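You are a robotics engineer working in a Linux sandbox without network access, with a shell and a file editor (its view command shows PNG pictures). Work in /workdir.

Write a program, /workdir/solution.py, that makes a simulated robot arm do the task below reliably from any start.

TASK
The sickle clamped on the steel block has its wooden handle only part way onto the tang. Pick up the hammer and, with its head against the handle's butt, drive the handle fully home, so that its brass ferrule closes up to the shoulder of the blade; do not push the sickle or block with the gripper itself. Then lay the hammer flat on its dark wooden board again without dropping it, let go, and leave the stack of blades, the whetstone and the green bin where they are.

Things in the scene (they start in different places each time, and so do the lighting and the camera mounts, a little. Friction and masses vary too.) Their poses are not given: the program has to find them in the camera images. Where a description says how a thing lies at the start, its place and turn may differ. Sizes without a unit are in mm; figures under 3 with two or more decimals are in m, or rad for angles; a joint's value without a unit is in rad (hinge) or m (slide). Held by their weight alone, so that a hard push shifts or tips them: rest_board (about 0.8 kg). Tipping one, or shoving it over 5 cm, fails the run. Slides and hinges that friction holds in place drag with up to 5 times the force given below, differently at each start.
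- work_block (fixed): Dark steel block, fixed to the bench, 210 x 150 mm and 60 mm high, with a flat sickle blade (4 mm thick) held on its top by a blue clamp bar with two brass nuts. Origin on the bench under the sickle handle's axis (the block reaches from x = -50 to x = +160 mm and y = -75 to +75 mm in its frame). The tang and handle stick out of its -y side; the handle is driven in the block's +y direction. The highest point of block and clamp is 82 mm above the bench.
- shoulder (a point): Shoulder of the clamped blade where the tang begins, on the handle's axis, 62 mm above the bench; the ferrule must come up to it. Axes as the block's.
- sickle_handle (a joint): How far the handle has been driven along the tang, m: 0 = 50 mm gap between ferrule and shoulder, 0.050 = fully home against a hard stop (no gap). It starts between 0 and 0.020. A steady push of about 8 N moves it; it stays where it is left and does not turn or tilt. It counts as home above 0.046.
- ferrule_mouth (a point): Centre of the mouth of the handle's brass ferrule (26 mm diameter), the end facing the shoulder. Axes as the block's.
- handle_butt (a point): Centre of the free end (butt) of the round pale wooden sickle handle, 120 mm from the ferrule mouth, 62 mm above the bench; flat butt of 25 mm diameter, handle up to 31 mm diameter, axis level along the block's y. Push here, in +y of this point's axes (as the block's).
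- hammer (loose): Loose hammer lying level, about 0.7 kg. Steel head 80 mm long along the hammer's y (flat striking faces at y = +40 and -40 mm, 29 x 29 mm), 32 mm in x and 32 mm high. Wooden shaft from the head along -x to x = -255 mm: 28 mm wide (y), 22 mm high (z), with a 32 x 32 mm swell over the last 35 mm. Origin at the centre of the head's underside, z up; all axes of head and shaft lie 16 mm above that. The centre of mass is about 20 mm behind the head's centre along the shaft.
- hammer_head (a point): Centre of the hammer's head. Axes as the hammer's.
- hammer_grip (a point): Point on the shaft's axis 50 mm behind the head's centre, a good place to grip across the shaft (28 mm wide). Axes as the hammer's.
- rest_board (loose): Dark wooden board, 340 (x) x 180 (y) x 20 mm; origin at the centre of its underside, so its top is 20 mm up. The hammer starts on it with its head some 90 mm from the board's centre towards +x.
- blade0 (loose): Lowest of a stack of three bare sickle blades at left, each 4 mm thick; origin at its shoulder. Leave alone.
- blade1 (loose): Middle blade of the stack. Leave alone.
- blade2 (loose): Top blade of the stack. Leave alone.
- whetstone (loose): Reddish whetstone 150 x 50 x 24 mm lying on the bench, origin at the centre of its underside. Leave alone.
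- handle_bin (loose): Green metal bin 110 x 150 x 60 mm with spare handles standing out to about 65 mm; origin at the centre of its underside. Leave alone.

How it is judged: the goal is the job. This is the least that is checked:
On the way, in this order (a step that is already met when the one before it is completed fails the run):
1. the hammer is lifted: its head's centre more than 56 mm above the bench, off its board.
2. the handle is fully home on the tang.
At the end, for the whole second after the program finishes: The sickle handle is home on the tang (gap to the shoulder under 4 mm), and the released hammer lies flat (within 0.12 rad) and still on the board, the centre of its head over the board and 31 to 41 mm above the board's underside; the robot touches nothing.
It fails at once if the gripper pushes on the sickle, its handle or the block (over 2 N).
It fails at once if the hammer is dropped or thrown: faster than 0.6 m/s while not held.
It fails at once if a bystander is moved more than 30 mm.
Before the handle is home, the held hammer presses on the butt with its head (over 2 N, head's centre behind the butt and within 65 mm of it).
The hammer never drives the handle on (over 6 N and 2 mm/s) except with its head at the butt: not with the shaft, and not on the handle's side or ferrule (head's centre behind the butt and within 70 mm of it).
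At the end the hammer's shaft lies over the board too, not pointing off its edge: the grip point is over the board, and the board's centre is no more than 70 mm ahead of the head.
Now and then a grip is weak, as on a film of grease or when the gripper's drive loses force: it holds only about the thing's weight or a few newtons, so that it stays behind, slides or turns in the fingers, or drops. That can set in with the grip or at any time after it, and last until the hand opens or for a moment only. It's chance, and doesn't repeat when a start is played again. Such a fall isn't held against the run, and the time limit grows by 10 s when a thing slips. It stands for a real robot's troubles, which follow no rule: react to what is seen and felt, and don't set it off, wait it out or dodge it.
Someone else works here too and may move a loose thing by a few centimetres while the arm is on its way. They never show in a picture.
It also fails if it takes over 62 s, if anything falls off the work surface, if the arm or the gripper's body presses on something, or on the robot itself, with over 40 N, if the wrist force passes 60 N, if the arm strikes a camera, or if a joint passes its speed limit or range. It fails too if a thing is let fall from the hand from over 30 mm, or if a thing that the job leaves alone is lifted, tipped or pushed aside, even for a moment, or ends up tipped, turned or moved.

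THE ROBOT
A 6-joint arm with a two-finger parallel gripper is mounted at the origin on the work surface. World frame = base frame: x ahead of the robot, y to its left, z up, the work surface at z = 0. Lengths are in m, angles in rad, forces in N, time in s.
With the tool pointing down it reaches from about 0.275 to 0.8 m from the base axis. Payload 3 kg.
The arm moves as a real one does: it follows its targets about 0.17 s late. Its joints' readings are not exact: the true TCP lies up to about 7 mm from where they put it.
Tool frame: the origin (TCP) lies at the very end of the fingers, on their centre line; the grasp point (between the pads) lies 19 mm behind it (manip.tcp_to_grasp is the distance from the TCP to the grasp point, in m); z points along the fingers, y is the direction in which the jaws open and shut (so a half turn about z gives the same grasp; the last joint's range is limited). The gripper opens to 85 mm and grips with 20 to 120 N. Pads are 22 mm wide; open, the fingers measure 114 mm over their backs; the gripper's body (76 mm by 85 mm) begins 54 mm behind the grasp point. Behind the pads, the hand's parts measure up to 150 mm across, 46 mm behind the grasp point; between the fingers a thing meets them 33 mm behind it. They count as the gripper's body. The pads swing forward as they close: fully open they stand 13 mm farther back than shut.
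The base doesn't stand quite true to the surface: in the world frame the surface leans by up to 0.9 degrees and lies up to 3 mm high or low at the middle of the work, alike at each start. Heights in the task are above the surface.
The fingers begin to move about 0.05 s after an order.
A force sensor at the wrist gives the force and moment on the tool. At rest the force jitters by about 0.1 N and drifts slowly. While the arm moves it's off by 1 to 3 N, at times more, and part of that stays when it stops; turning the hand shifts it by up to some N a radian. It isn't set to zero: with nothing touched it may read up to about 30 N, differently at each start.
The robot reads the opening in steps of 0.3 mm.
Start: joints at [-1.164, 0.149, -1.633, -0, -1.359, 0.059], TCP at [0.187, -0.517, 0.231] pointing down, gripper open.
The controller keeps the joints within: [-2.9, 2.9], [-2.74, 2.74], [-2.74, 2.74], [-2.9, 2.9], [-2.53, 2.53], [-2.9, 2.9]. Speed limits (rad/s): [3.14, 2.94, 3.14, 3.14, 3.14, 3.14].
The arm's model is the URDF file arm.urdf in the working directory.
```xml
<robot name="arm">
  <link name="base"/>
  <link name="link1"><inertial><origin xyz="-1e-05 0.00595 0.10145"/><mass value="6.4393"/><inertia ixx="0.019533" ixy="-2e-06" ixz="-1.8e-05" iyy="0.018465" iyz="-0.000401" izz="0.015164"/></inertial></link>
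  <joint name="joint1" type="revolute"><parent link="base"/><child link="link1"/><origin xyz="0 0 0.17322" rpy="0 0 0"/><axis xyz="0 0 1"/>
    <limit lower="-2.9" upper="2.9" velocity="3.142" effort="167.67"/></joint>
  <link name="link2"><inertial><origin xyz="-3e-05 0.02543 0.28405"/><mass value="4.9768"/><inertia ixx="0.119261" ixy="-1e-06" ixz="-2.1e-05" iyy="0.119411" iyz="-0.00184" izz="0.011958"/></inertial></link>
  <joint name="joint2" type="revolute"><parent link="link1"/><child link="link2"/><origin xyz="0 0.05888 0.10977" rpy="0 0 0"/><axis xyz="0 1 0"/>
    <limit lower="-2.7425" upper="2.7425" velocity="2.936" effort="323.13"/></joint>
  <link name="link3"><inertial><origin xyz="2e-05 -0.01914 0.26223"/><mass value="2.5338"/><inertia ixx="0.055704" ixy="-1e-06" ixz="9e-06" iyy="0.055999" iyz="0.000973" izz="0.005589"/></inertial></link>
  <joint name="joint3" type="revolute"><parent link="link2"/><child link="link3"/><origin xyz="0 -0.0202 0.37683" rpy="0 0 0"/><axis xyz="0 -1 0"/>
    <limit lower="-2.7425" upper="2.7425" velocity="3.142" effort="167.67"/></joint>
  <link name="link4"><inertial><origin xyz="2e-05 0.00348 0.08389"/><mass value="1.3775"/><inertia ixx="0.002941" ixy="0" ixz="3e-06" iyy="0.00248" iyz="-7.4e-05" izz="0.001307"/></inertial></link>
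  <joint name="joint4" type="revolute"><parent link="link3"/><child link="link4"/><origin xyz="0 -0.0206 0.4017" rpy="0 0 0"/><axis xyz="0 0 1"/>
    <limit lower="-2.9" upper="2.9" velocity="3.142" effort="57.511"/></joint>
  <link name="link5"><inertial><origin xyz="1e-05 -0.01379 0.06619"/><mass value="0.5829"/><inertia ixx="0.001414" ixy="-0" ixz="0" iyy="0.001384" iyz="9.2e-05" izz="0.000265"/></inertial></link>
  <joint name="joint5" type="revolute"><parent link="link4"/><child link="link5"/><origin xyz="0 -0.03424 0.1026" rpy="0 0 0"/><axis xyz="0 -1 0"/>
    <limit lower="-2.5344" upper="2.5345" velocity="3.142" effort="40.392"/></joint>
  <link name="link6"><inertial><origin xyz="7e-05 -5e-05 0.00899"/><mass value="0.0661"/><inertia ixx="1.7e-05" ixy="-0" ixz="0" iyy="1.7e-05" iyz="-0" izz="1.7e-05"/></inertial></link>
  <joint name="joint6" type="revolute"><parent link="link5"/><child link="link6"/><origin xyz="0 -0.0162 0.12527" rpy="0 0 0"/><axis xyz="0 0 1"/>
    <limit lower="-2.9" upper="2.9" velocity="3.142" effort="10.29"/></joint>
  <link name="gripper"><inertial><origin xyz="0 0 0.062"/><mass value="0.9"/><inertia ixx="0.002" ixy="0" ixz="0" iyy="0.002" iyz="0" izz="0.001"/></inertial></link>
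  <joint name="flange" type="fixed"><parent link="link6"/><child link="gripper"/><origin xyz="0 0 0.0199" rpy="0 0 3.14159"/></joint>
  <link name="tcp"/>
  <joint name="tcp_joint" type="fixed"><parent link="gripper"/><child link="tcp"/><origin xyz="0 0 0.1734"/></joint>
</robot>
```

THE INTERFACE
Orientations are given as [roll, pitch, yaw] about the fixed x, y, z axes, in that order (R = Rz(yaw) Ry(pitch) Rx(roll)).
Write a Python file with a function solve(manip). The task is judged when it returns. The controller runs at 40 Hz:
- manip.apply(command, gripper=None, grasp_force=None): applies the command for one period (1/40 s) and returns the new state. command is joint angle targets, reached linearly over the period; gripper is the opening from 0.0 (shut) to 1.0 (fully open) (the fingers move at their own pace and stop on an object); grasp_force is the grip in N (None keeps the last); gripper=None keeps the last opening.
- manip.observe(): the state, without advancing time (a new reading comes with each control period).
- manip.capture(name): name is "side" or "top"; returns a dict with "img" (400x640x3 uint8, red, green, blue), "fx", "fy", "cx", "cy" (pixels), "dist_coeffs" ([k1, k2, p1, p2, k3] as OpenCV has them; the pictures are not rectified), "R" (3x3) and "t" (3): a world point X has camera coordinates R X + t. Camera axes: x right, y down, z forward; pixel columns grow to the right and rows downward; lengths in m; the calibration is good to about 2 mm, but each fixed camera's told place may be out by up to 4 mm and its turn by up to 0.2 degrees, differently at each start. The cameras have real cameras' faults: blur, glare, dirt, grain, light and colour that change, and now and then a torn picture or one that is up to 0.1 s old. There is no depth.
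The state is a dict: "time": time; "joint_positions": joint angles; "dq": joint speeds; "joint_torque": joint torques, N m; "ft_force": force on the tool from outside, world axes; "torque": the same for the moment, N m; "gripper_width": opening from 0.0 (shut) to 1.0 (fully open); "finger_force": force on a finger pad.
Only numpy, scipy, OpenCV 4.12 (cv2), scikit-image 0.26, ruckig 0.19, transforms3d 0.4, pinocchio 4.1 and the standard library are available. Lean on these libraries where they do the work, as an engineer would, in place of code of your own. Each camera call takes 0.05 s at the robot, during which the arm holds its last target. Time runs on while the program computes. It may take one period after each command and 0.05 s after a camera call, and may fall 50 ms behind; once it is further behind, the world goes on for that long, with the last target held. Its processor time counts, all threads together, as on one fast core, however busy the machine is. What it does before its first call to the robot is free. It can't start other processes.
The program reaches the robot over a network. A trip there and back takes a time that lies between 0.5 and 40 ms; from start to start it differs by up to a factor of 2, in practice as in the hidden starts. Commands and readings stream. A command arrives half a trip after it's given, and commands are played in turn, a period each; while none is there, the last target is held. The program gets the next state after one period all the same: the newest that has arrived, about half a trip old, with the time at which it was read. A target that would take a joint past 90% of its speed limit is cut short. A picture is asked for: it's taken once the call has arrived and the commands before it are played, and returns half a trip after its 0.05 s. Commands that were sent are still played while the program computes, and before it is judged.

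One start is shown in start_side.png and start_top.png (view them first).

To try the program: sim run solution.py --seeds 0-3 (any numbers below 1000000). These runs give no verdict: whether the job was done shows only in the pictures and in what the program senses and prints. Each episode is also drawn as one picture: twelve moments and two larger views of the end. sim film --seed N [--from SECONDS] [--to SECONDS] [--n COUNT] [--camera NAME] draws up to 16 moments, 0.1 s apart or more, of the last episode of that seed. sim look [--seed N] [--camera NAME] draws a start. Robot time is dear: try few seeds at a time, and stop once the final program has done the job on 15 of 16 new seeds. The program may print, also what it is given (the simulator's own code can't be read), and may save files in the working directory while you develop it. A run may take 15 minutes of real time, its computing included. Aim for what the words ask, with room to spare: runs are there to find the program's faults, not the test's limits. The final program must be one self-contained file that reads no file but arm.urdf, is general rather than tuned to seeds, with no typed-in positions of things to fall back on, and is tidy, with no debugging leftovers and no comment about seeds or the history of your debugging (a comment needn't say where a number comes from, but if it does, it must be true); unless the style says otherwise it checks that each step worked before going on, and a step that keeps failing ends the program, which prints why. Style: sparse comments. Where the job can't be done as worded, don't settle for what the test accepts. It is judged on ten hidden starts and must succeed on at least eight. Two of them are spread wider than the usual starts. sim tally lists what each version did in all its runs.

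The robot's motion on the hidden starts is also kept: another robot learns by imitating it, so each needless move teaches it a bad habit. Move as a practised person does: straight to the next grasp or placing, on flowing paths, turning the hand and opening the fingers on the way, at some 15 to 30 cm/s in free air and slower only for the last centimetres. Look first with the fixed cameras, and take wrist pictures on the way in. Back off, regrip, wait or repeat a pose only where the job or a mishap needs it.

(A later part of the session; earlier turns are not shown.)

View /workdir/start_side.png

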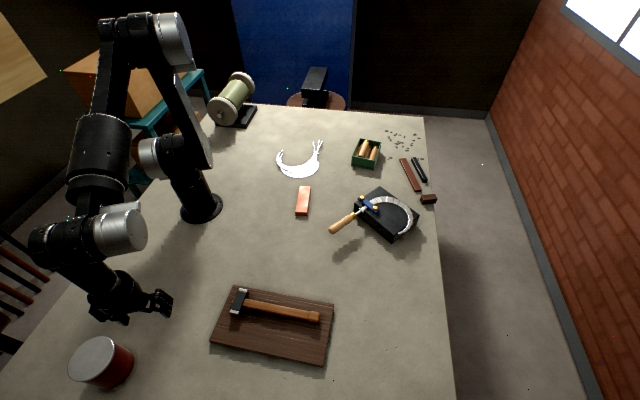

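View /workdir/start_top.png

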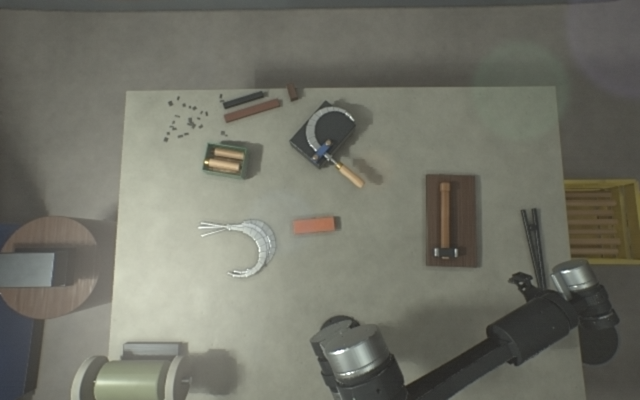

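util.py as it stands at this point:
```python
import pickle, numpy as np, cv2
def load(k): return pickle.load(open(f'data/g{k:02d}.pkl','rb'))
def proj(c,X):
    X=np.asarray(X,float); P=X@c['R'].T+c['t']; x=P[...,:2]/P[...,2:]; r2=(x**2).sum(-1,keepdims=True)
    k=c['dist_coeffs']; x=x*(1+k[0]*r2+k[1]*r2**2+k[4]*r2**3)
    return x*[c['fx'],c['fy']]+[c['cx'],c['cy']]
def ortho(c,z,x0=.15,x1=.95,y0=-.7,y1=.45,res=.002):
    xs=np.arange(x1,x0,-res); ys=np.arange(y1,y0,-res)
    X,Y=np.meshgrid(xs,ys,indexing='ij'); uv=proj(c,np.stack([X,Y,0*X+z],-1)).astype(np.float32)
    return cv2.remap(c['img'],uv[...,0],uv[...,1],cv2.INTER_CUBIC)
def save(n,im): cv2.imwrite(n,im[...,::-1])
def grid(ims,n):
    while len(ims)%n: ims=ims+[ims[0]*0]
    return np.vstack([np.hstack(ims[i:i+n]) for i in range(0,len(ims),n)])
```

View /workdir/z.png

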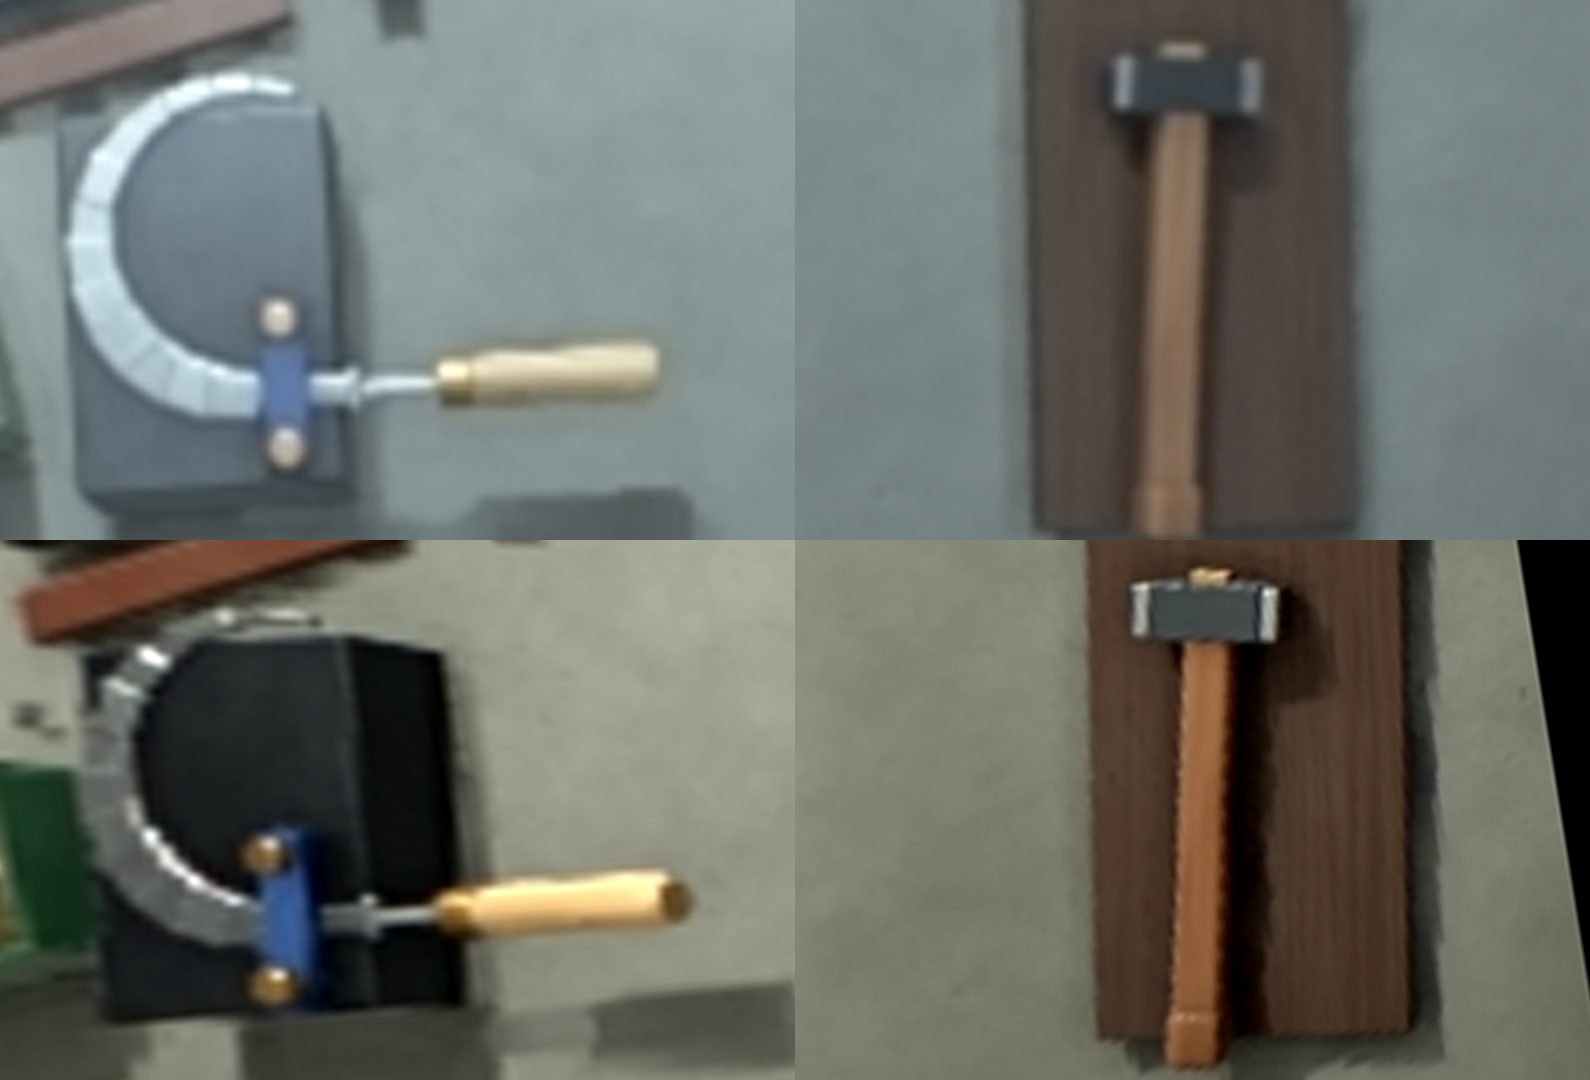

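```bash
cd /workdir; cat > vis.py <<'E'
import cv2
import numpy as np
from scipy.spatial.transform import Rotation

BOARD_HALF = np.array([0.170, 0.090])
BOARD_TOP = 0.020
AXIS_UP = 0.016          # hammer's axes above its underside
FACE = 0.040             # striking face from the head's centre
TAIL = 0.255
HANDLE_Z = 0.062
HANDLE_LENGTH = 0.120
CLAMP_Y = 0.040          # clamp bar's centre line beyond the shoulder
WORK_AREA = ((0.15, 0.90), (-0.70, 0.50))

WARM, BROWN, YELLOW, GREY = range(4)


def frames(x, y, z, yaw, pitch=0.0):
    """Homogeneous transforms; the arguments broadcast."""
    x, y, z, yaw, pitch = np.broadcast_arrays(x, y, z, yaw, pitch)
    cy, sy, cp, sp = np.cos(yaw), np.sin(yaw), np.cos(pitch), np.sin(pitch)
    o = np.zeros(x.shape)
    rows = [cy * cp, -sy, cy * sp, x, sy * cp, cy, sy * sp, y, -sp, o, cp, z, o, o, o, o + 1]
    return np.stack(rows, -1).reshape(x.shape + (4, 4))


class Outline:
    """Points on a thing's edges, each with an outward normal and a colour feature that falls across it."""

    def __init__(self, *edges):
        rows = [(*p, *normal, feature, weight)
                for a, b, normal, feature, count, weight in edges
                for p in np.linspace(a, b, count)]
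        rows = np.array(rows, np.float32)
        self.points, self.normals = rows[:, :3], np.pad(rows[:, 3:5], ((0, 0), (0, 1)))
        self.feature, self.weight = rows[:, 5], rows[:, 6] / np.abs(rows[:, 6]).sum()


def mirrored(a, b, normal, *rest, axis=1):
    flip = np.where(np.arange(3) == axis, -1, 1)
    return (a, b, normal, *rest), (a * flip, b * flip, normal * flip[:2], *rest)


BOARD = Outline(
    *mirrored((-0.15, 0.09, 0.015), (0.15, 0.09, 0.015), (0, 1), BROWN, 12, 1),
    *mirrored((0.17, -0.07, 0.015), (0.17, 0.07, 0.015), (1, 0), BROWN, 8, 1, axis=0))
HAMMER = Outline(
    *mirrored((-0.025, 0.014, 0.008), (-0.215, 0.014, 0.008), (0, 1), WARM, 14, 1),
    *mirrored((-0.228, 0.016, 0.012), (-0.248, 0.016, 0.012), (0, 1), WARM, 2, 1),
    ((-TAIL, -0.008, 0.012), (-TAIL, 0.008, 0.012), (-1, 0), WARM, 3, 2),
    ((-0.016, -0.007, 0.016), (-0.016, 0.007, 0.016), (1, 0), WARM, 3, 2),
    *mirrored((0.016, 0.020, 0.014), (0.016, 0.034, 0.014), (1, 0), GREY, 3, 1),
    *mirrored((-0.016, 0.022, 0.014), (-0.016, 0.034, 0.014), (-1, 0), GREY, 3, 1),
    *mirrored((-0.008, FACE, 0.014), (0.008, FACE, 0.014), (0, 1), GREY, 3, 1))
HANDLE = Outline(
    *mirrored((0.013, -0.006, 0), (0.013, -0.016, 0), (1, 0), YELLOW, 2, 1, axis=0),
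    *mirrored((0.015, -0.030, 0), (0.015, -0.110, 0), (1, 0), YELLOW, 8, 1, axis=0),
    ((-0.007, 0, 0), (0.007, 0, 0), (0, 1), YELLOW, 3, 2),
    ((-0.007, -HANDLE_LENGTH, 0), (0.007, -HANDLE_LENGTH, 0), (0, -1), YELLOW, 3, 2))
CLAMP = Outline(
    ((-0.018, CLAMP_Y + 0.012, 0.010), (0.018, CLAMP_Y + 0.012, 0.010), (0, 1), YELLOW, 5, -1),
    ((-0.018, CLAMP_Y - 0.012, 0.010), (0.018, CLAMP_Y - 0.012, 0.010), (0, -1), YELLOW, 5, -1),
    *mirrored((0.026, CLAMP_Y - 0.003, 0.016), (0.026, CLAMP_Y + 0.003, 0.016), (1, 0), YELLOW, 2, -1.5, axis=0))


class View:
    """One picture as colour features, white-balanced on the bench, with the arm blanked out."""
    maps = {}

    def __init__(self, shot, arm):
        K = np.array([[shot["fx"], 0, shot["cx"]], [0, shot["fy"], shot["cy"]], [0, 0, 1]])
        img = shot["img"]
        if np.any(shot["dist_coeffs"]):
            key = (K.tobytes(), np.asarray(shot["dist_coeffs"]).tobytes())
            if key not in self.maps:
                self.maps[key] = cv2.initUndistortRectifyMap(K, np.asarray(shot["dist_coeffs"]), None, K, img.shape[1::-1], cv2.CV_32FC1)
            img = cv2.remap(img, *self.maps[key], cv2.INTER_LINEAR)
        self.P = K @ np.column_stack([shot["R"], shot["t"]])
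        self.height = img.shape[0]
        img = cv2.GaussianBlur(img.astype(np.float32), (0, 0), 0.6)
        free = np.ones(img.shape[:2], np.uint8)
        for centre, radius in arm:
            u, v, depth = self.P @ np.append(centre, 1)
            cv2.circle(free, (round(u / depth), round(v / depth)), round(K[0, 0] * radius / depth), 0, -1)
        self.free = free
        spots = grid(*(np.linspace(*side, 25) for side in WORK_AREA), [0.0])
        uv = self.pixels(spots)
        seen = self.sample(free, uv) > 0
        bench = np.median(self.sample(img, uv)[seen], axis=0)
        r, g, b = (c / np.float32(level) for c, level in zip(cv2.split(img), bench))
        brown = (r - b) / (r + b + 0.15)
        self.features = np.vstack([(r - b) / 0.45, brown / 0.2, ((r + g) / 2 - b) / 0.45, -brown / 0.3])
        self.features[np.tile(free, (4, 1)) == 0] = np.nan

    def pixels(self, points):
        p = points @ self.P[:, :3].T + self.P[:, 3]
        return (p[:, :2] / p[:, 2:]).astype(np.float32)

    @staticmethod
    def sample(img, uv):
        return cv2.remap(img, uv[None], None, cv2.INTER_NEAREST)[0]

    def contrast(self, outline, poses, reach):
        """Per pose: the mean fall of the features across the outline, and the share of it that is in sight."""
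        offset = reach * outline.normals
        points = np.vstack([outline.points - offset, outline.points + offset])
        points = np.column_stack([points, np.ones(len(points))]).T.astype(np.float32)
        P = (self.P @ poses).astype(np.float32)
        u, v, depth = (np.ascontiguousarray(P[:, i]) @ points for i in range(3))
        v = np.clip(v / depth, 0, self.height - 1) + self.height * np.tile(outline.feature, 2)
        values = cv2.remap(self.features, u / depth, v, cv2.INTER_LINEAR, borderValue=np.nan)
        inner, outer = np.hsplit(values, 2)
        fall = np.tanh(inner - outer)
        seen = np.isfinite(fall)
        return np.where(seen, fall, 0) @ outline.weight, seen @ np.abs(outline.weight)


def grid(*axes):
    return np.stack(np.meshgrid(*axes, indexing="ij"), -1).reshape(-1, len(axes))


def match(views, outline, poses, reach):
    fall, seen = np.sum([view.contrast(outline, poses, reach) for view in views], axis=0)
    return fall / (seen + 0.15 * len(views))


def refine(score, guess, steps, reach, rounds=4):
    """Shrinking grid search; score(parameter rows, reach) is maximised."""
    best, steps = np.asarray(guess, float), np.asarray(steps, float)
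    pattern = grid(*[np.arange(-2, 3)] * len(best))
    for _ in range(rounds):
        rows = best + pattern * steps
        values = score(rows, max(reach, 0.004))
        best, steps, reach = rows[np.argmax(values)], steps / 2, reach / 2
    return best, values.max()


def search(score, rows, steps, reach):
    values = np.concatenate([score(part, reach) for part in np.array_split(rows, len(rows) // 2000 + 1)])
    return refine(score, rows[np.argmax(values)], steps, reach)


def around(centre, spans, steps):
    return centre + grid(*(np.arange(-round(s / d), round(s / d) + 1) * d for s, d in zip(spans, steps)))


def find_board(views, near=None):
    def score(p, reach):
        return match(views, BOARD, frames(p[:, 0], p[:, 1], 0, p[:, 2]), reach)
    if near is None:
        rows = grid(*(np.arange(*side, 0.03) for side in WORK_AREA), np.arange(0, np.pi, 0.26))
    else:
        rows = around(near, (0.06, 0.06, 0.3), (0.02, 0.02, 0.15))
    return search(score, rows, (0.012, 0.012, 0.1), 0.025)


def find_hammer(views, near, spans, z):
    """near: x, y, yaw of the middle of the shaft."""
    def score(p, reach):
        return match(views, HAMMER, frames(p[:, 0], p[:, 1], z, p[:, 2]) @ frames(0.11, 0, 0, 0), reach)
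    return search(score, around(near, spans, (0.012, 0.012, 0.13)), (0.006, 0.006, 0.05), 0.011)


def sickle_score(views):
    def score(p, reach):
        shoulder = frames(p[:, 0], p[:, 1], HANDLE_Z, p[:, 2])
        ferrule = shoulder @ frames(0, -p[:, 3], 0, 0)
        return 0.6 * match(views, HANDLE, ferrule, reach) + 0.4 * match(views, CLAMP, shoulder, reach)
    return score


def find_sickle(views):
    top = views[0]
    spots = grid(*(np.arange(*side, 0.008) for side in WORK_AREA), [HANDLE_Z + 0.01])
    yellow = np.nan_to_num(np.vsplit(top.features, 4)[YELLOW])
    blue = top.sample(cv2.blur(yellow, (21, 21)) - cv2.blur(yellow, (5, 5)), top.pixels(spots))
    rows = []
    for _ in range(8):
        spot = spots[np.argmax(blue)]
        blue[np.linalg.norm(spots - spot, axis=1) < 0.03] = -np.inf
        p = around([*spot[:2], 0, 0.04], (0.01, 0.01, np.pi, 0), (0.01, 0.01, 0.07, 1))
        p[:, :2] -= CLAMP_Y * frames(0, 0, 0, p[:, 2])[:, :2, 1]
        rows.append(p)
    return search(sickle_score(views), np.vstack(rows), (0.005, 0.005, 0.035, 0.008), 0.011)
E
cat > tv.py <<'E'
from util import *; from vis import *; import time
np.set_printoptions(precision=4,suppress=True,linewidth=200)
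cv2.setNumThreads(1)
def draw(im,c,o,T,z,res):
    p=o.points@T[:3,:3].T+T[:3,3]; C=-c['R'].T@c['t']; p=C+(p-C)*((z-C[2])/(p[:,2:]-C[2]))
    for x,y,_ in p: cv2.circle(im,(round((.45-y)/res),round((.95-x)/res)),1,(0,255,0),-1)
ims=[]
for k in range(24):
    d=load(k); out=[]
    for nm,i in (('top',0),('top',1),('side',0)):
        t=time.time(); v=[View(d[nm][i],[])]; t1=time.time()
        b,sb=find_board(v); t2=time.time(); h,sh=find_hammer(v,b,(.07,.07,np.pi),.036); t3=time.time(); s,ss=find_sickle(v); t4=time.time()
        h[2]%=2*np.pi; b[2]%=np.pi
        out.append((np.r_[b,h,s],np.array([sb,sh,ss])))
        if not len(out)-1:
            im=ortho(d[nm][i],.05,res=.0022); S=frames(s[0],s[1],.062,s[2])
            for o,T in ((BOARD,frames(b[0],b[1],0,b[2])),(HAMMER,frames(h[0],h[1],.036,h[2])@frames(.11,0,0,0)),(CLAMP,S),(HANDLE,S@frames(0,-s[3],0,0))): draw(im,d[nm][i],o,T,.05,.0022)
            ims.append(im)
    print(k,out[0][0][6:],out[0][1].round(2),out[2][1].round(2),((out[1][0]-out[0][0])*1000).round().astype(int),((out[2][0]-out[0][0])*1000).round().astype(int))
print(t1-t,t2-t1,t3-t2,t4-t3)
save('m0.png',grid_(ims[:12],3)); save('m1.png',grid_(ims[12:],3))
E
sed -i 's/def grid(/def grid_(/' util.py; OMP_NUM_THREADS=1 python tv.py
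```

View /workdir/m0.png

```text
0 [ 0.5189  0.0939 -0.5338  0.031 ] [0.26 0.21 0.18] [0.63 0.43 0.21] [ 0  0  0 -1 -1  0  0  0  0  0] [  -5   -6    0   -1  -11  -12   72 -453 -739   -4]
1 [ 0.6704  0.0058 -0.3631  0.037 ] [0.25 0.2  0.27] [0.82 0.53 0.47] [ 0  0  0  0  0 -6  0  0  0  0] [ -2  -9  -7   4 -11   3  -1  -2   4  -1]
2 [0.5486 0.0759 0.455  0.048 ] [0.26 0.19 0.27] [0.74 0.45 0.37] [ 1  0  0 -1  0  6  0  0  0  0] [   1    0   12    3    0    6    3  101 -228  -21]
3 [0.6488 0.1923 0.0656 0.043 ] [0.22 0.23 0.27] [0.55 0.56 0.44] [ 0  0 12  0  0  0  0  0  0  0] [  9 -14   0   9 -14 -13   4  -9  13  -6]
4 [0.6562 0.0521 0.0875 0.038 ] [0.28 0.22 0.26] [0.54 0.44 0.19] [ 0  0  0 -1  1  6  0  0  0  0] [   4   -2    0    4   -2   19 -168 -350 1833    0]
5 [ 0.5241  0.1105 -0.0044  0.03  ] [0.27 0.22 0.24] [0.65 0.5  0.4 ] [ 0  0  0  0  0  0  0  0  0 -1] [ 3  3  0  5 -1 25  4  4  0  3]
6 [ 0.5939  0.1741 -0.2056  0.047 ] [0.2  0.17 0.27] [0.58 0.35 0.17] [0 0 0 1 1 6 0 0 0 0] [   2   -6    0    7   -7   44   -9    3 -144   -6]
7 [0.5934 0.1715 0.0919 0.044 ] [0.36 0.2  0.27] [0.6  0.35 0.15] [ 0  0  0  0  0  0 -1  0  9 -1] [   -2    -5    13     1    -4     0   -96  -596 -1536     7]
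8 [0.4949 0.0816 0.1181 0.033 ] [0.31 0.2  0.29] [0.4  0.3  0.16] [ 0  0  0  0  0 12  1  0  4  0] [    0    -3     2     1    -4    -4   106  -351 -1496     0]
9 [ 0.6644  0.1244 -0.105   0.035 ] [0.27 0.19 0.23] [0.66 0.43 0.33] [ 2  0 12 -1  0 -5  0  0  0  0] [ -3  -6  12  -5  -7  14 -10   0  13  -8]
10 [ 0.5962  0.0609 -0.2538  0.038 ] [0.24 0.24 0.31] [0.35 0.35 0.47] [0 0 0 0 0 0 0 0 0 0] [   -3     0    -9    -2     0 -6258    -5     7     0    -4]
11 [ 0.5133  0.0262 -0.0481  0.042 ] [0.23 0.19 0.22] [0.65 0.51 0.41] [ 2  0 13  0  0  0  0  0  0  0] [  2  -9  25   3 -10   1  -1  -2  -4  -3]
12 [0.5322 0.1423 0.0831 0.046 ] [0.14 0.16 0.17] [0.5  0.4  0.35] [ 0  0 13  0  0  0  0 -1 -4  0] [ 8 -5 13  8 -5  6  4  2  4 -4]
13 [ 0.6537  0.0276 -0.1925  0.049 ] [0.22 0.17 0.23] [0.81 0.54 0.51] [ 0  2  0  1  1 -5  0  0  0  0] [-8 -8 13 -6 -8 -5 -9 -2  4 -5]
14 [0.5882 0.0449 0.2494 0.037 ] [0.21 0.18 0.25] [0.41 0.32 0.34] [    0    -2 -3129     0     0     0     0     0     0     0] [  2  -9   0   3 -10   0   0  -9  17  -9]
15 [0.5823 0.0607 0.0788 0.038 ] [0.33 0.22 0.24] [0.77 0.54 0.38] [0 0 0 0 1 0 0 1 0 0] [  2  -8 -12   1  -8   0  -1  -3 -13  -7]
16 [ 0.6186  0.1134 -0.4156  0.037 ] [0.33 0.2  0.24] [0.5  0.36 0.37] [ 0  0  0  0  0  0  0 -1 -4  0] [ 8 -3  0  8 -2 19  5 -2 -4  2]
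17 [ 0.6464  0.0643 -0.3719  0.044 ] [0.21 0.18 0.26] [0.44 0.35 0.32] [ 0  0 12  0  0  0  0  0  0  0] [  9 -11  12   6 -13  19   3  -7  -9   2]
18 [ 0.6119  0.1496 -0.3763  0.026 ] [0.26 0.22 0.23] [0.39 0.34 0.15] [0 0 0 0 0 0 0 0 0 0] [    2    -5     9     2    -5     6  -146  -435 -1019    21]
19 [ 0.4838  0.16   -0.1488  0.042 ] [0.26 0.23 0.27] [0.6  0.51 0.31] [0 0 0 0 0 0 0 0 0 0] [ -3  -8   0  -1 -11   6  -4  -9 -22  -6]
20 [ 0.5821 -0.0171  0.1575  0.043 ] [0.2  0.2  0.21] [0.71 0.51 0.28] [0 0 0 2 0 0 0 0 0 0] [   5   -2    3    6   -5    6   38  101 -319   -8]
21 [0.6214 0.0428 0.0044 0.033 ] [0.32 0.2  0.24] [0.45 0.35 0.21] [0 0 0 0 0 0 0 0 4 6] [ -5 -12 -13  -5  -9  18 -13  -7  74   1]
22 [0.5211 0.0647 0.315  0.04  ] [0.24 0.18 0.24] [0.47 0.38 0.36] [0 0 0 0 0 0 0 0 0 0] [-2 -3 -3 -1 -4 -9 -2  0  0 -6]
23 [0.6722 0.1142 0.0831 0.037 ] [0.31 0.21 0.25] [0.47 0.34 0.32] [ 0  0  0  0  0  0  0 -1  4 -1] [-2 -9  0  0 -9  6 -5 -5 -4 -7]
0.010416269302368164 0.04335808753967285 0.039292097091674805 0.05632638931274414
```

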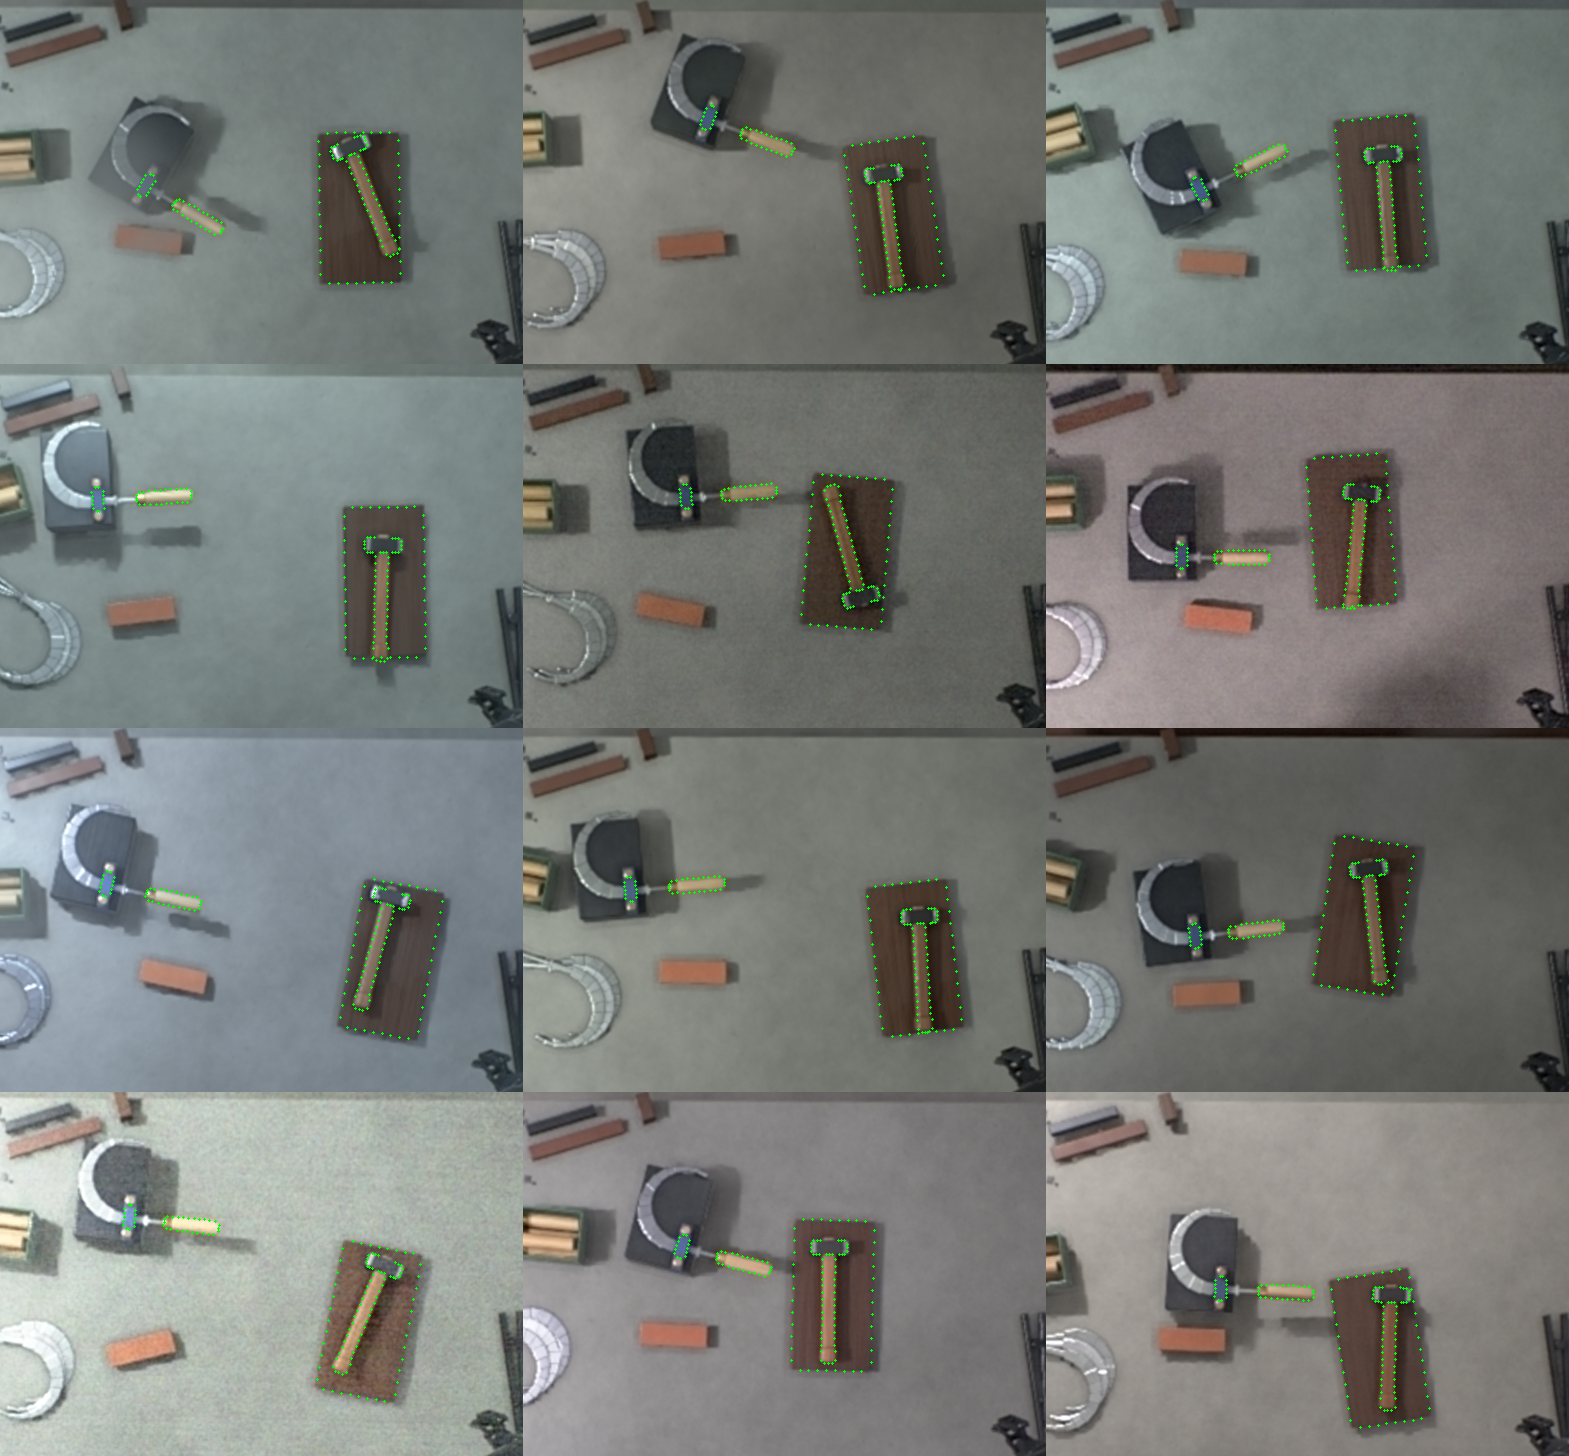

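```bash
cd /workdir; cat > arm.py <<'E'
import pinocchio as pin
DT = 1 / 40
DOWN = np.diag([1.0, -1.0, -1.0])
def wrap(a, period=2*np.pi): return (a + period / 2) % period - period / 2
class Arm:
    def __init__(self, manip):
        self.manip = manip
        self.model = pin.buildModelFromUrdf("arm.urdf")
        self.data = self.model.createData()
        self.tcp = self.model.getFrameId("tcp")
        self.state = manip.observe()
        self.q = np.array(self.state["joint_positions"])
        T = self.fk(self.q)
        self.goal = np.array([*T.translation, np.arctan2(T.rotation[1, 0], T.rotation[0, 0]), 0.0])
        self.strokes = []
        self.opening, self.grip = 1.0, 120
    def fk(self, q):
        pin.framesForwardKinematics(self.model, self.data, q)
        return self.data.oMf[self.tcp].copy()
    def ik(self, pose, q):
        target = pin.SE3(frames(*pose)[:3, :3] @ DOWN, pose[:3].copy())
        for _ in range(20):
            error = pin.log6(self.fk(q).actInv(target)).vector
            if np.linalg.norm(error) < 1e-6: break
            J = pin.computeFrameJacobian(self.model, self.data, q, self.tcp)
            q = q + J.T @ np.linalg.solve(J @ J.T + 1e-5 * np.eye(6), error)
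        return q
    def stroke(self, goal, duration, delay=0.0):
        self.strokes.append([np.array(goal) - self.goal, duration, -delay]); self.goal = np.array(goal,float)
    def target(self):
        pose = self.goal.copy()
        for change, duration, t in self.strokes:
            s = np.clip(t / duration, 0, 1)
            pose -= change * (1 - s**3 * (10 - 15 * s + 6 * s * s))
        return pose
    def step(self):
        for s in self.strokes: s[2] += DT
        self.strokes = [s for s in self.strokes if s[2] < s[1]]
        self.q = self.ik(self.target(), self.q)
        self.state = self.manip.apply(self.q, self.opening, self.grip)
    def run(self):
        while self.strokes: self.step()
    def wait(self,t):
        for _ in range(round(t/DT)): self.step()
    def pos(self): return self.fk(np.array(self.state['joint_positions'])).translation
    def force(self): return np.array(self.state['ft_force'])
E
cat > logw.py <<'E'
import pickle, time as _t
class Log:
    def __init__(s,m): s.m=m; s.rows=[]; s.shots=[]; s.tcp_to_grasp=m.tcp_to_grasp
    def observe(s): return s.m.observe()
    def apply(s,q,gripper=None,grasp_force=None):
        st=s.m.apply(q,gripper,grasp_force); s.rows.append(dict(st,cmd=np.array(q),g=gripper,gf=grasp_force)); return st
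    def capture(s,n):
        c=s.m.capture(n); s.shots.append((n,s.m.observe(),c)); return c
    def dump(s):
        name=f'logs/{int(_t.time())%100000}_{np.random.default_rng().integers(1000)}.pkl'
        pickle.dump((s.rows,s.shots),open(name,'wb')); print(name)
E
cat > e1.txt <<'E'
def solve(manip):
    np.set_printoptions(precision=4,suppress=True)
    manip=Log(manip)
    try: job(manip)
    finally: manip.dump()
def job(manip):
    a=Arm(manip)
    v=[View(manip.capture('top'),[])]; manip.capture('side')
    b,_=find_board(v); h,_=find_hammer(v,b,(.07,.07,np.pi),.036); s,_=find_sickle(v)
    print(a.goal,b,h,s)
    G=.040
    H=frames(h[0],h[1],.036,h[2])@frames(.11,0,0,0); g=(H@[-G,0,0,1])[:3]
    yaw=a.goal[3]+wrap(h[2]-a.goal[3],np.pi)
    a.opening=.7
    a.stroke([g[0],g[1],.12,yaw,0],2.0); a.run(); manip.capture('top'); manip.capture('side')
    a.stroke([g[0],g[1],.07,yaw,0],.6); a.run(); manip.capture('top'); manip.capture('side')
    a.stroke([g[0],g[1],.03,yaw,0],.6); a.run(); a.wait(.4); f0=a.force()
    while a.force()[2]-f0[2]<4 and a.goal[2]>-.01: a.goal[2]-=.01*DT; a.step()
    z=a.pos()[2]; print('touch',a.pos(),a.state['gripper_width'])
    a.stroke([g[0],g[1],z+.009,yaw,0],.3); a.run(); a.wait(.2)
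    a.opening=0; a.wait(1.0); print('width',a.state['gripper_width']*85,a.state['finger_force']); manip.capture('top'); manip.capture('side')
    z0=a.goal.copy()
    turn=wrap(s[2]-h[2],np.pi); S=frames(s[0],s[1],.062,s[2]); u=S[:3,1]
    head=(S@[0,-s[3]-.12-.04-.02,0,1])[:3]; p=head-G*frames(0,0,0,h[2]+turn)[:3,0]
    a.stroke(z0+[0,0,.045,0,0],.7); a.stroke([p[0],p[1],z0[2]+.045,yaw+turn,0],1.8,.4); a.stroke(a.goal-[0,0,.045-.026,0,0],.8,1.4); a.run(); a.wait(.3)
    manip.capture('top'); manip.capture('side')
    f0=a.force(); p0=a.pos()
    while -(a.force()-f0)@u<45 and (a.pos()-p0)@u<.09: a.goal[:3]+=u*(.02 if (a.pos()-p0)@u<s[3]+.008 else .007)*DT; a.step()
    print('end',(a.pos()-p0)@u-.02, s[3]); 
    a.stroke(a.goal-np.r_[u*.03,0,0],.6);a.run(); manip.capture('top'); manip.capture('side')
    a.stroke(a.goal+[0,0,.02,0,0],.6); a.stroke(z0+[0,0,.045,0,0],1.8); a.run(); manip.capture('top'); manip.capture('side')
    a.stroke(z0+[0,0,.004,0,0],.8); a.run(); a.wait(.3); f0=a.force()
    while a.force()[2]-f0[2]<12 and a.goal[2]>z0[2]-.01: a.goal[2]-=.008*DT; a.step()
    a.opening=.7; a.wait(.5); a.stroke(a.goal+[0,0,.1,0,0],.8); a.run()
    v=[View(manip.capture('top'),[])]; print(find_sickle(v))
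E
mkdir -p logs; cat vis.py arm.py logw.py e1.txt > e1.py; time sim run e1.py --seeds 0-2
```

```text
seed 0: ran (22.56 s)
  peaks (forces smoothed over 0.04 s; joint_speed as a share of its limit): {'wrist_N': 56.84, 'joint_speed': 0.65}
  printed:
    [ 0.1874 -0.5168  0.2308 -1.223   0.    ] [ 0.498  -0.3505  0.0125] [ 0.5243 -0.3595  0.4025] [ 0.5189  0.0939 -0.5338  0.031 ]
    touch [ 0.5887 -0.3321  0.016 ] 0.7013114754098361
    width 25.639344262295083 118.32797169685364
    end 0.03734272723380916 0.031
    (array([ 0.5214,  0.0995, -0.5338,  0.01  ]), np.float32(0.14690377))
    logs/17338_217.pkl
seed 1: ran (21.88 s)
  peaks (forces smoothed over 0.04 s; joint_speed as a share of its limit): {'wrist_N': 47.43, 'joint_speed': 0.23}
  printed:
    [ 0.1874 -0.5168  0.2307 -1.223   0.    ] [ 0.474  -0.4075  0.0125] [ 0.4425 -0.3895 -0.0188] [0.6488 0.1923 0.0656 0.043 ]
    touch [ 0.5128 -0.3904  0.0149] 0.7013114754098361
    width 25.639344262295083 117.36013382658712
    end 0.03760181197165369 0.043
    (array([0.6482, 0.1961, 0.07  , 0.01  ]), np.float32(0.23334792))
    logs/17337_311.pkl
seed 2: ran (22.62 s, 0.06 s of it while the program computed)
  peaks (forces smoothed over 0.04 s; joint_speed as a share of its limit): {'wrist_N': 49.22, 'joint_speed': 0.22}
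  printed:
    [ 0.1874 -0.5168  0.2307 -1.223   0.    ] [ 0.543  -0.271   3.0575] [ 0.5445 -0.2635  3.4038] [0.6562 0.0521 0.0875 0.038 ]
    touch [ 0.4769 -0.2816  0.0147] 0.7013114754098361
    width 25.639344262295083 118.20855617523193
    end 0.037515973603476235 0.038000000000000006
    (array([0.6562, 0.0558, 0.1006, 0.01  ]), np.float32(0.23801512))
    logs/17337_624.pkl
seed 0 drawn, picture: /workdir/pics/film_27_0.png
seed 1 drawn, picture: /workdir/pics/film_27_1.png
seed 2 drawn, picture: /workdir/pics/film_27_2.png
3 run

real	0m51.085s
user	0m0.038s
sys	0m0.018s
```

View /workdir/pics/film_27_0.png

```bash
cd /workdir; python -c "import matplotlib; print(matplotlib.__version__)"; cat > plot.py <<'E'
import sys,pickle,numpy as np,cv2,pinocchio as pin
from util import *
m=pin.buildModelFromUrdf('arm.urdf'); D=m.createData(); fid=m.getFrameId('tcp')
def fk(q): pin.framesForwardKinematics(m,D,np.array(q)); return D.oMf[fid].copy()
def arrays(f):
    rows,shots=pickle.load(open(f,'rb'))[:2]
    A={k:np.array([r[k] for r in rows]) for k in rows[0] if k not in('g','gf')}
    A['p']=np.array([fk(q).translation for q in A['joint_positions']]); A['c']=np.array([fk(q).translation for q in A['cmd']])
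    A['R']=np.array([fk(q).rotation for q in A['joint_positions']])
    return A,shots
def panel(t,Y,name,W=1500,H=190):
    im=np.full((H,W,3),255,np.uint8); Y=Y.reshape(len(t),-1); lo,hi=Y.min(),Y.max()+1e-9
    X=lambda t_:(60+(t_-t[0])/(t[-1]-t[0])*(W-70)); Z=lambda y:H-15-(y-lo)/(hi-lo)*(H-25)
    for s in range(int(t[0])+1,int(t[-1])+1): cv2.line(im,(int(X(s)),0),(int(X(s)),H),(225,)*3); cv2.putText(im,str(s),(int(X(s)),H-2),0,.35,(0,0,0))
    for y in np.linspace(lo,hi,5): cv2.line(im,(60,int(Z(y))),(W,int(Z(y))),(225,)*3); cv2.putText(im,f'{y:.3g}',(2,int(Z(y))+3),0,.4,(0,0,0))
    for i in range(Y.shape[1]): cv2.polylines(im,[np.c_[X(t),Z(Y[:,i])].astype(np.int32)],False,[(220,0,0),(0,150,0),(0,0,220),(0,0,0)][i%4],1,cv2.LINE_AA)
    cv2.putText(im,name,(70,14),0,.5,(0,0,0)); return im
if __name__=='__main__':
    A,_=arrays(sys.argv[1]); t=A['time']; s=slice(None)
    if len(sys.argv)>2: s=(t>float(sys.argv[2]))&(t<float(sys.argv[3]))
    F=A['ft_force']-A['ft_force'][0]; T=A['torque']-A['torque'][0]
    sp=np.linalg.norm(np.gradient(A['p'],axis=0),axis=1)/np.maximum(np.gradient(t),.01)
    save('p.png',np.vstack([panel(t[s],y[s],n) for y,n in ((F,'F'),(np.clip(F[:,2],-15,15),'Fz'),(np.clip(T,-3,3),'T'),(A['p'][:,2]*1e3,'z'),(sp,'speed'),(np.c_[A['gripper_width']*85,A['finger_force']],'grip'))]))
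E
python plot.py logs/17338_217.pkl
```

View /workdir/p.png

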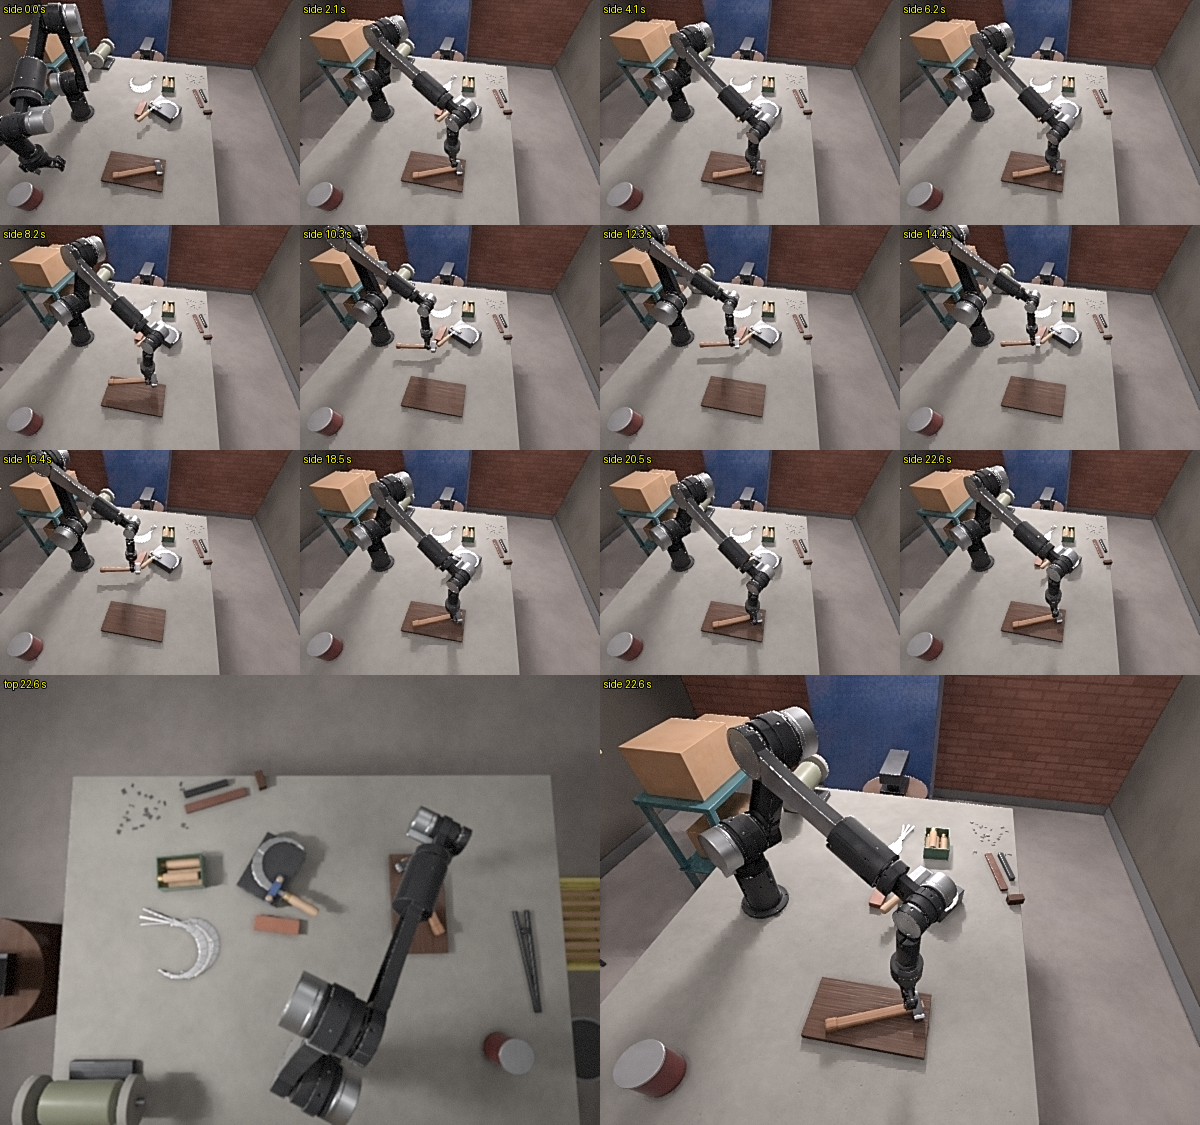

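```text
Traceback (most recent call last):
  File "<string>", line 1, in <module>
    import matplotlib; print(matplotlib.__version__)
    ^^^^^^^^^^^^^^^^^
ModuleNotFoundError: No module named 'matplotlib'
```

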